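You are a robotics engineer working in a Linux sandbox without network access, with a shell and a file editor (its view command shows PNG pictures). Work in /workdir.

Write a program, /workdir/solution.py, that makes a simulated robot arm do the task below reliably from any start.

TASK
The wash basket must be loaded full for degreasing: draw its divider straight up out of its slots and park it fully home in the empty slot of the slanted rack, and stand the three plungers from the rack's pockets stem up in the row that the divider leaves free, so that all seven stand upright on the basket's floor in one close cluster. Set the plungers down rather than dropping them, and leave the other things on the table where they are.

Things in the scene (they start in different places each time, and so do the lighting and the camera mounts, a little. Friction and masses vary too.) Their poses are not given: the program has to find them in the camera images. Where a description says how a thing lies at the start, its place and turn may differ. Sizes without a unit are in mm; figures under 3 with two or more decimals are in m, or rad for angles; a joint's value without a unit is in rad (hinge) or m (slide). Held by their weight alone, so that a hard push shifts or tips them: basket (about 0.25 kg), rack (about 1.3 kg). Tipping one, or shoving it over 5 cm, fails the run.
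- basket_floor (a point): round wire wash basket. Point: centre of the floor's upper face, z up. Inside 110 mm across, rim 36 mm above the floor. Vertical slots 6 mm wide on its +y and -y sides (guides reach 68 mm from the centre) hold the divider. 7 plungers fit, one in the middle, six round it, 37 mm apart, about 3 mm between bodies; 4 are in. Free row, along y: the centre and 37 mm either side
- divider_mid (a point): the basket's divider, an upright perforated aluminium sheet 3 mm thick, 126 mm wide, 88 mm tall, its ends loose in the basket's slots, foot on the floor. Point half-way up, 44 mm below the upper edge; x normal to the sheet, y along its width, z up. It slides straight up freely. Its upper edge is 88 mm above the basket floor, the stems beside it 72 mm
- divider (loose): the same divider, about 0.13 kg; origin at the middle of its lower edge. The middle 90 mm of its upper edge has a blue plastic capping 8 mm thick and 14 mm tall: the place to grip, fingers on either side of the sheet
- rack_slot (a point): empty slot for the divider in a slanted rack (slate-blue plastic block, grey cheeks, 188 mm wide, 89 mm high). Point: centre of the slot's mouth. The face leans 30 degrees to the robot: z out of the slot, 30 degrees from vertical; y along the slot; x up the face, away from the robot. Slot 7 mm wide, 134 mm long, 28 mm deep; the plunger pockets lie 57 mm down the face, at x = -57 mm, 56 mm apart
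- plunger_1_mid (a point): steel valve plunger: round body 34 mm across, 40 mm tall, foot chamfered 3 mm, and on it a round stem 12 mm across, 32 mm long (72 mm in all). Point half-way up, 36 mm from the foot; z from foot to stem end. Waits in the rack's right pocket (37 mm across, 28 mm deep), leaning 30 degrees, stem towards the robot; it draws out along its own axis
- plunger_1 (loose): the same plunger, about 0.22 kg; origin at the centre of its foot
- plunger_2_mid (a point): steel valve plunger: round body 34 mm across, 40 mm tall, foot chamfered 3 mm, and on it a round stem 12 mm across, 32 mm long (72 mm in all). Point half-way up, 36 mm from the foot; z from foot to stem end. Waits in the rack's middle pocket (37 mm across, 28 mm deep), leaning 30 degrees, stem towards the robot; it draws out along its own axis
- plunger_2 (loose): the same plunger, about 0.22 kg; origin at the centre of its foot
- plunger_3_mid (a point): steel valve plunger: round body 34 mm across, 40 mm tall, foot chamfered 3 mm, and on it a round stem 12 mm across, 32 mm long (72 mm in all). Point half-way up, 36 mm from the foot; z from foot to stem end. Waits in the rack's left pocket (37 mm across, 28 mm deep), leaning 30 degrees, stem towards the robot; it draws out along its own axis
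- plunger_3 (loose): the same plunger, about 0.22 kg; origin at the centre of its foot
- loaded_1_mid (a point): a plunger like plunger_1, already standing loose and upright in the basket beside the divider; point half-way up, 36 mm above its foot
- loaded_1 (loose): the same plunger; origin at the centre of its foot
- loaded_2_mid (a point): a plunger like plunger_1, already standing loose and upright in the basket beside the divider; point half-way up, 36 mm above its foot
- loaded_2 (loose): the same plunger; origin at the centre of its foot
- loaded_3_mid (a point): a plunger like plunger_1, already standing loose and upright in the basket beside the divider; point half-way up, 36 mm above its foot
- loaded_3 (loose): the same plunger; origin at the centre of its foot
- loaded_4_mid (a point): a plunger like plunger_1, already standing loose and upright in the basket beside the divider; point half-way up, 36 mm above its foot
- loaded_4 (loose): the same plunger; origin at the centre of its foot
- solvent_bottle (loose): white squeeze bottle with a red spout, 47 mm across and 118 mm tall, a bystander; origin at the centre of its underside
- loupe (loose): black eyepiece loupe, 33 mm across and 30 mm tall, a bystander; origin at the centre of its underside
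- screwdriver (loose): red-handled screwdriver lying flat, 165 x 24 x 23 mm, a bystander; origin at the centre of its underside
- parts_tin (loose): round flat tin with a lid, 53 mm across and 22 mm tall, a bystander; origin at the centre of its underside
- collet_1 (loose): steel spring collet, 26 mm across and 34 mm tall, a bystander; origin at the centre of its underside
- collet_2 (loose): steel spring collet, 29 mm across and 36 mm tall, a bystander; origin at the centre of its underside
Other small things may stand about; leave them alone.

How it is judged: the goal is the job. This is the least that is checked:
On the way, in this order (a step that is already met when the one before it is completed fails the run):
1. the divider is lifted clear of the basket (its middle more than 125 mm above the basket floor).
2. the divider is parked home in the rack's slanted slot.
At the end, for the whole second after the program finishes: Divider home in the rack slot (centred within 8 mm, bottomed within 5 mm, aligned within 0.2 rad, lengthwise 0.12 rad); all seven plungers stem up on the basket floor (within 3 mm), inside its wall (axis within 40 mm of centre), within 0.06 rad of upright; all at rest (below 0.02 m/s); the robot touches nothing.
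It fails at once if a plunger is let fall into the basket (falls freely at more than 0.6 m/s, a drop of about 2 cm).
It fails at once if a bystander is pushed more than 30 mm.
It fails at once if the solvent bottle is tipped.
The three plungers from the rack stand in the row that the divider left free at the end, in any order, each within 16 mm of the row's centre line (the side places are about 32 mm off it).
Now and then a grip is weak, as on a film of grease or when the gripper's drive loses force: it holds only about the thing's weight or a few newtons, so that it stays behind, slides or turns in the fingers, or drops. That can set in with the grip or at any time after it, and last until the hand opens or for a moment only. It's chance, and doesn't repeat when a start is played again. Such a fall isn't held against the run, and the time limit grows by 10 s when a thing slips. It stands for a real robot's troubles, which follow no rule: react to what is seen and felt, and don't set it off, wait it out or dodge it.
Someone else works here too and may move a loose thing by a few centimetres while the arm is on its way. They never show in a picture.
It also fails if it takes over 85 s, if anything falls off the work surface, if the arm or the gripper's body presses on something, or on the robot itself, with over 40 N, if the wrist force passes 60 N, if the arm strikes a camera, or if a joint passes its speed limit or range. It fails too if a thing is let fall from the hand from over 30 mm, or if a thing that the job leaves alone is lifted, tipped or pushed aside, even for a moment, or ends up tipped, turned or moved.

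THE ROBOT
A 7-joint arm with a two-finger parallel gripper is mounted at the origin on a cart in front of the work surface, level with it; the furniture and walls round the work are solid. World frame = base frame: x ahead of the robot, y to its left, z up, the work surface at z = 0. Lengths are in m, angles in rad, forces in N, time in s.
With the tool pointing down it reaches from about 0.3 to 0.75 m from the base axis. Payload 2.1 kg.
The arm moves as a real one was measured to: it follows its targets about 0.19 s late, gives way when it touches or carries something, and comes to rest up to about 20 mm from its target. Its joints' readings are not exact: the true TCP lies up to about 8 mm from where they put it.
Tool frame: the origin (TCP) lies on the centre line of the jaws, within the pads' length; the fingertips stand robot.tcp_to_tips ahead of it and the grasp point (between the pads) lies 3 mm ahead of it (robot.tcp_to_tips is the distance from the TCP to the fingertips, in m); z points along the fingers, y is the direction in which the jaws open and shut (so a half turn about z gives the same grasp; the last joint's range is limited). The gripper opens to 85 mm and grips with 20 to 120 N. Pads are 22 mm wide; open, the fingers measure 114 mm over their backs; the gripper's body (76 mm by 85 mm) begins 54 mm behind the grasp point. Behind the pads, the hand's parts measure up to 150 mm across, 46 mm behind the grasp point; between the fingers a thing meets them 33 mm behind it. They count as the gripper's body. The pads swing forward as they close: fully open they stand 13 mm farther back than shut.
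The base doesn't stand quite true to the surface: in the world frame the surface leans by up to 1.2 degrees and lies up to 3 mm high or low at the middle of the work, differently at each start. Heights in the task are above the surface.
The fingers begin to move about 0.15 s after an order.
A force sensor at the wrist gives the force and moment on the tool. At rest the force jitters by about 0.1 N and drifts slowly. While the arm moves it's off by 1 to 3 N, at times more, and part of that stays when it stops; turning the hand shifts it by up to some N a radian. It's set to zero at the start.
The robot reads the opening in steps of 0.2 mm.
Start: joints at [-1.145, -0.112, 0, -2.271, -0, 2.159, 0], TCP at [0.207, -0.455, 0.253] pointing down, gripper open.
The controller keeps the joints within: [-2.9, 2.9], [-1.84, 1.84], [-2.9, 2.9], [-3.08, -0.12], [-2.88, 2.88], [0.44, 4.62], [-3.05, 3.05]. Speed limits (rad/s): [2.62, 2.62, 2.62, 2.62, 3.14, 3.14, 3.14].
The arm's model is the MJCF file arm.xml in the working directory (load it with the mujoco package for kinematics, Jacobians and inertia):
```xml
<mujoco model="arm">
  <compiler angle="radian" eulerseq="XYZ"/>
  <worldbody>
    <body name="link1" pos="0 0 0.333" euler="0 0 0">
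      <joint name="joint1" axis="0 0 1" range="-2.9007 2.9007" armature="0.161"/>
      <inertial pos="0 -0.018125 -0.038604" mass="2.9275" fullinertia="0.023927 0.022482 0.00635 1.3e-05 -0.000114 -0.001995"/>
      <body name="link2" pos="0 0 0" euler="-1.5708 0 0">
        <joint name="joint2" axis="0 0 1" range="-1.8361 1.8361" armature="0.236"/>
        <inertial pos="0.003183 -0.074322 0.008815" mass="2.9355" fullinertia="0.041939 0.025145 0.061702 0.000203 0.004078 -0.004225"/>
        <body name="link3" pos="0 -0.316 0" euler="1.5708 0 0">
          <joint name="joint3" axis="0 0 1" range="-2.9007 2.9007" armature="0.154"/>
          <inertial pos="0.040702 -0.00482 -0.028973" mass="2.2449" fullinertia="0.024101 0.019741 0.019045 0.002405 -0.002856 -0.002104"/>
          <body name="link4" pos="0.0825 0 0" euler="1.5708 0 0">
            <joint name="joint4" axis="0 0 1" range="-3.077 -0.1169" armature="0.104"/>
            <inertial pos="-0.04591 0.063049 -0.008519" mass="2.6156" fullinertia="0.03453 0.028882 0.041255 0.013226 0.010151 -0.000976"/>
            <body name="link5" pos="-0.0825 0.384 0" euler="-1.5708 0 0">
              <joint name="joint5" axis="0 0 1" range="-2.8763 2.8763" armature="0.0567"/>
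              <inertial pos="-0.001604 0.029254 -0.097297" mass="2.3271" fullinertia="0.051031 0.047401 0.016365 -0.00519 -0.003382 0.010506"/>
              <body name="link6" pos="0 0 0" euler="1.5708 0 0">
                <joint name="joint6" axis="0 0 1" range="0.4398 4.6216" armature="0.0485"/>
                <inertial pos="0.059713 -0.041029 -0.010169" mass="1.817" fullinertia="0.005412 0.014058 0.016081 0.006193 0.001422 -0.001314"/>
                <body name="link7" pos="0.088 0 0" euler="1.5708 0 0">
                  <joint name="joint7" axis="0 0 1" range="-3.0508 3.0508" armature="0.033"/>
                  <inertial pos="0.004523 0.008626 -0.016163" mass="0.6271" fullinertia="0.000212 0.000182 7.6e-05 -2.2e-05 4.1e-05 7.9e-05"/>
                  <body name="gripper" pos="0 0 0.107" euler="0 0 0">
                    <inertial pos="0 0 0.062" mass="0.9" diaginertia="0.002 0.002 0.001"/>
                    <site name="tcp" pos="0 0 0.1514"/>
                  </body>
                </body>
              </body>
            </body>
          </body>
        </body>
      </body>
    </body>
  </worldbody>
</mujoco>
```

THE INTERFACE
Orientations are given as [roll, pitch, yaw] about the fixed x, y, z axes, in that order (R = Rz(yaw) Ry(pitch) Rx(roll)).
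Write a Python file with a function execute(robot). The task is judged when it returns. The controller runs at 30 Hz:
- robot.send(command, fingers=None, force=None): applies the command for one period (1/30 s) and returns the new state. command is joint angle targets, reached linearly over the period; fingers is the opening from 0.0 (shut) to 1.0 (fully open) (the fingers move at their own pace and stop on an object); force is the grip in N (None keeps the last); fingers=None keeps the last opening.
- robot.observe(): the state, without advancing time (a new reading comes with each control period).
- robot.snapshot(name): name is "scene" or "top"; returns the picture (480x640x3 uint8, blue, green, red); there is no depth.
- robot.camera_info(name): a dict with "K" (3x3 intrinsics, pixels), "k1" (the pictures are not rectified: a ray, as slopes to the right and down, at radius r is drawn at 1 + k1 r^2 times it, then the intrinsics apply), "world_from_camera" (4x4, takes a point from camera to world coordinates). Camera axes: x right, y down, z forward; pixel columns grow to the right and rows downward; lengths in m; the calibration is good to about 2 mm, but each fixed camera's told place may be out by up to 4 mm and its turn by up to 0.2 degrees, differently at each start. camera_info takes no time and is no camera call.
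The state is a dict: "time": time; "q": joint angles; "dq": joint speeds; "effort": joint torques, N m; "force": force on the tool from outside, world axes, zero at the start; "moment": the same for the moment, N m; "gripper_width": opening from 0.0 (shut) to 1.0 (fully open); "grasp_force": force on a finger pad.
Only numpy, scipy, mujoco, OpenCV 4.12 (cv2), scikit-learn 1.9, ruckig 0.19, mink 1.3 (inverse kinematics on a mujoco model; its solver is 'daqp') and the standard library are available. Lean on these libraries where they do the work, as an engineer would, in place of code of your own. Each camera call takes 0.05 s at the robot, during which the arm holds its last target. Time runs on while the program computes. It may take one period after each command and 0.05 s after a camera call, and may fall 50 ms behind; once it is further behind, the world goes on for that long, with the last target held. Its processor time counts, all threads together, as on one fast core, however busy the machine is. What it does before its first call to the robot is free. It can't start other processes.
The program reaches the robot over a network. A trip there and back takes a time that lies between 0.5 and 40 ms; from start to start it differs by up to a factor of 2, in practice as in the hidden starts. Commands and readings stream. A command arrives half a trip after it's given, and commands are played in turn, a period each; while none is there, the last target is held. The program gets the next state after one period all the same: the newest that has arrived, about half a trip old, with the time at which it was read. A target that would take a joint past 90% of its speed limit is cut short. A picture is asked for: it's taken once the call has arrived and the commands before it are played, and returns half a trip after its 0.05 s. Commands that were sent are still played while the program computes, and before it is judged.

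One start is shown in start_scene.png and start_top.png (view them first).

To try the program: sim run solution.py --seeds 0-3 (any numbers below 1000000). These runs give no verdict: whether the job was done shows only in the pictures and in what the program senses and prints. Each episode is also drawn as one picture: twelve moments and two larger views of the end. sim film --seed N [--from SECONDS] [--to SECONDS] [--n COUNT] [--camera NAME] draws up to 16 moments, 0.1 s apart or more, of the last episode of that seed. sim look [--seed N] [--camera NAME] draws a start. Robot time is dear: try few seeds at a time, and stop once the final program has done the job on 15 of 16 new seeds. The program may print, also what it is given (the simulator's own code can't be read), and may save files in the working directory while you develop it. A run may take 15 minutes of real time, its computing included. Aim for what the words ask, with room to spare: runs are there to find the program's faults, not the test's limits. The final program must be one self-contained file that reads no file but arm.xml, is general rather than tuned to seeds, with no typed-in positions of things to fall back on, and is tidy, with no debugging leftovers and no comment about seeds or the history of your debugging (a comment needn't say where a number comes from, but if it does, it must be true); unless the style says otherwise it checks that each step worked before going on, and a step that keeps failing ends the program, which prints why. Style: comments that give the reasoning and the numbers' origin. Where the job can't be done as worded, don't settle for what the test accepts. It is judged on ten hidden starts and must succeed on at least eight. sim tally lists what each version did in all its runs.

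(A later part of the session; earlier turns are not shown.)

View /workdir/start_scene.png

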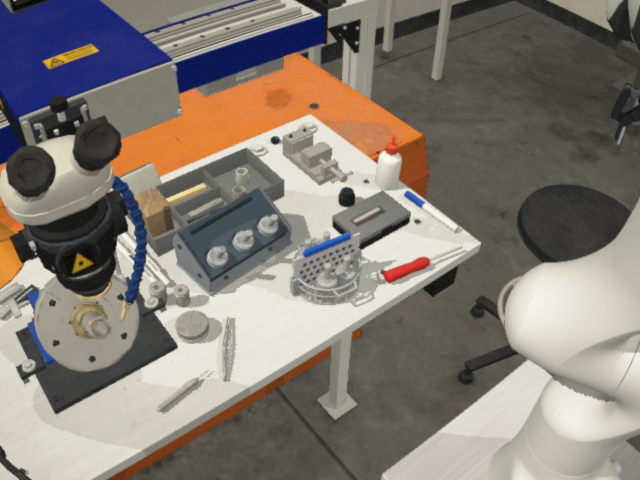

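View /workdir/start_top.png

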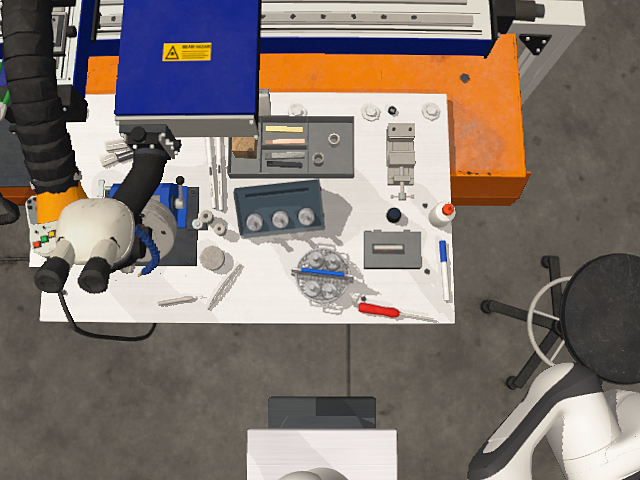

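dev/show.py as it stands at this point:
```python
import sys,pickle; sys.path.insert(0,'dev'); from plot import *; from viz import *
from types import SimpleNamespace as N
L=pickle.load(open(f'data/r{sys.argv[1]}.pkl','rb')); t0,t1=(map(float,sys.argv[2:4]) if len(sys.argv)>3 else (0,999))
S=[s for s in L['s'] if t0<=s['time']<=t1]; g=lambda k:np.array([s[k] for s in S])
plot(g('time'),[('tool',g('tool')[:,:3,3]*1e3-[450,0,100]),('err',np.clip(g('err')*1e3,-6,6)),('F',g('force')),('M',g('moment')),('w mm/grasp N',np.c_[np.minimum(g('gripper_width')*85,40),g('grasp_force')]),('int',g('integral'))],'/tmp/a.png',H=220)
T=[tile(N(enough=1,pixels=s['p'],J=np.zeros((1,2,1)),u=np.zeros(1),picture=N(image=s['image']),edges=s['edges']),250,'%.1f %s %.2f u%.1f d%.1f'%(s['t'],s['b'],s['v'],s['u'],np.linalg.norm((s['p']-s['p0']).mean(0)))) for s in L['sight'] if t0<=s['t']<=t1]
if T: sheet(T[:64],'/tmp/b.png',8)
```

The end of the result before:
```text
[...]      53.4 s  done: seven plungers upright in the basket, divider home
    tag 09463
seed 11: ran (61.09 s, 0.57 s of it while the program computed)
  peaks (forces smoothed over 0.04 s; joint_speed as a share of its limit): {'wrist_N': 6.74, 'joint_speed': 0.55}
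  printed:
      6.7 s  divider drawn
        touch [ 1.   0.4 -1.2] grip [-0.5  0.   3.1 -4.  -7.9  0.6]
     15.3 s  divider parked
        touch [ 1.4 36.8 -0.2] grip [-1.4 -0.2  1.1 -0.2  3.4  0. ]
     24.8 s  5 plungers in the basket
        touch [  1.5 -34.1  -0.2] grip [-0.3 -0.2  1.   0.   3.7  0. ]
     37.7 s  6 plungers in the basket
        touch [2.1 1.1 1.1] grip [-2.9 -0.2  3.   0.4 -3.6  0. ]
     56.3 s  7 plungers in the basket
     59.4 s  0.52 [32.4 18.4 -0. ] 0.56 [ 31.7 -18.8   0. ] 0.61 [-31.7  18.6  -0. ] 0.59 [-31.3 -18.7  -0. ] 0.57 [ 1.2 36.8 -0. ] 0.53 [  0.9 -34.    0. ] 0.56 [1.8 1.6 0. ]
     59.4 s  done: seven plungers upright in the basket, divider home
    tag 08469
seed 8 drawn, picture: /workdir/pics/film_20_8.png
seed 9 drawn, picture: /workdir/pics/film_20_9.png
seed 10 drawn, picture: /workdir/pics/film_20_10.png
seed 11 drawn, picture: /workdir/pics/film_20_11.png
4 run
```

```bash
cd /workdir; python dev/show.py 44997 8 27; cp /tmp/a.png /tmp/c.png; cp /tmp/b.png /tmp/d.png;  python dev/show.py 08469 36 58; python -c "
import pickle,glob
for f in glob.glob('data/r*.pkl'):
    L=pickle.load(open(f,'rb')); print(f)
    for b,n,v,r in L['follow']: print('  %.1f'%L['sight'][min(n,len(L['sight'])-1)]['t'],b,v,r[1])
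"
```

View /tmp/c.png

View /tmp/a.png

```text
data/r80045.pkl
  2.6 basket [0.42, 0.42] False
  6.6 grip [0.49, 0.5] False
  8.2 rack [0.55, 0.6, 0.55, 0.6] False
  8.2 grip [0.67, 0.82, 0.63, 0.75] False
  14.9 play [0.93, 0.93] False
  14.9 rack [0.55, 0.54, 0.56, 0.53] False
  20.1 grip [0.45, 0.49] False
  20.1 basket [0.48, 0.48] False
  27.7 rack [0.46, 0.48, 0.46, 0.47] False
  32.8 grip [0.61, 0.63] False
  32.8 basket [0.49, 0.49] False
  40.0 rack [0.43, 0.41, 0.43, 0.41] False
  45.3 grip [0.49, 0.51] False
  45.3 basket [0.44, 0.44] False
  52.9 rack [0.42, 0.42, 0.41, 0.14] False
  52.9 basket [0.65, 0.61, 0.65, 0.61] False
  52.9 play [0.93, 0.88, 0.93, 0.88] False
data/r08469.pkl
  2.6 basket [0.58, 0.58] False
  6.7 grip [0.54, 0.54] False
  8.2 rack [0.55, 0.5, 0.54, 0.5] False
  8.2 grip [0.78, 0.84, 0.78, 0.84] False
  15.3 play [0.94, 0.94] False
  15.3 rack [0.4, 0.45, 0.4, 0.45] False
  20.7 grip [0.57, 0.59] False
  20.7 basket [0.51, 0.51] False
  28.0 rack [0.37, 0.36, 0.37, 0.36] False
  33.6 grip [0.64, 0.66] False
  33.6 basket [0.59, 0.59] False
  43.5 rack [0.37, 0.32, 0.37, 0.32] False
  52.0 grip [0.53, 0.53] False
  52.0 basket [0.53, 0.54] False
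  59.4 rack [0.31, 0.36, 0.41, 0.35] False
  59.4 basket [0.6, 0.56, 0.6, 0.56] False
  59.4 play [0.94, 0.74, 0.94, 0.78] False
data/r44997.pkl
  2.8 basket [0.51, 0.51] False
  6.8 grip [0.66, 0.66] False
  8.4 rack [0.59, 0.58, 0.59, 0.58] False
  8.4 grip [0.76, 0.74, 0.77, 0.82] False
  12.1 grip [0.38, 0.59, 0.5, 0.44] False
  15.5 play [0.93, 0.93] False
  15.5 rack [0.5, 0.51, 0.5, 0.51] False
  20.8 grip [0.55, 0.55] False
  20.8 basket [0.55, 0.55] False
  28.5 rack [0.48, 0.45, 0.49, 0.49] False
  34.3 grip [0.69, 0.69] False
  34.3 basket [0.56, 0.56] False
  41.4 rack [0.45, 0.42, 0.46, 0.41] False
  46.5 grip [0.57, 0.57] False
  46.5 basket [0.56, 0.56] False
  54.2 rack [0.44, 0.46, 0.44, 0.46] False
  54.2 basket [0.66, 0.64, 0.66, 0.64] False
  54.2 play [0.93, 0.88, 0.93, 0.88] False
data/r09463.pkl
  2.5 basket [0.4, 0.4] False
  6.5 grip [0.47, 0.47] False
  8.0 rack [0.53, 0.62, 0.54, 0.61] False
  8.0 grip [0.72, 0.81, 0.72, 0.8] False
  15.6 play [0.91, 0.91] False
  15.6 rack [0.47, 0.54, 0.47, 0.54] False
  21.4 grip [0.48, 0.48] False
  21.4 basket [0.5, 0.5] False
  28.6 rack [0.45, 0.48, 0.45, 0.44] False
  33.3 grip [0.43, 0.43] False
  33.3 basket [0.27, 0.27] False
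  40.8 rack [0.44, 0.46, 0.44, 0.46] False
  46.6 grip [0.43, 0.43] False
  46.6 basket [0.33, 0.34] False
  53.4 rack [0.45, 0.43, 0.44, 0.43] False
  53.4 basket [0.58, 0.49, 0.58, 0.49] False
  53.4 play [0.91, 0.77, 0.91, 0.79] False
```

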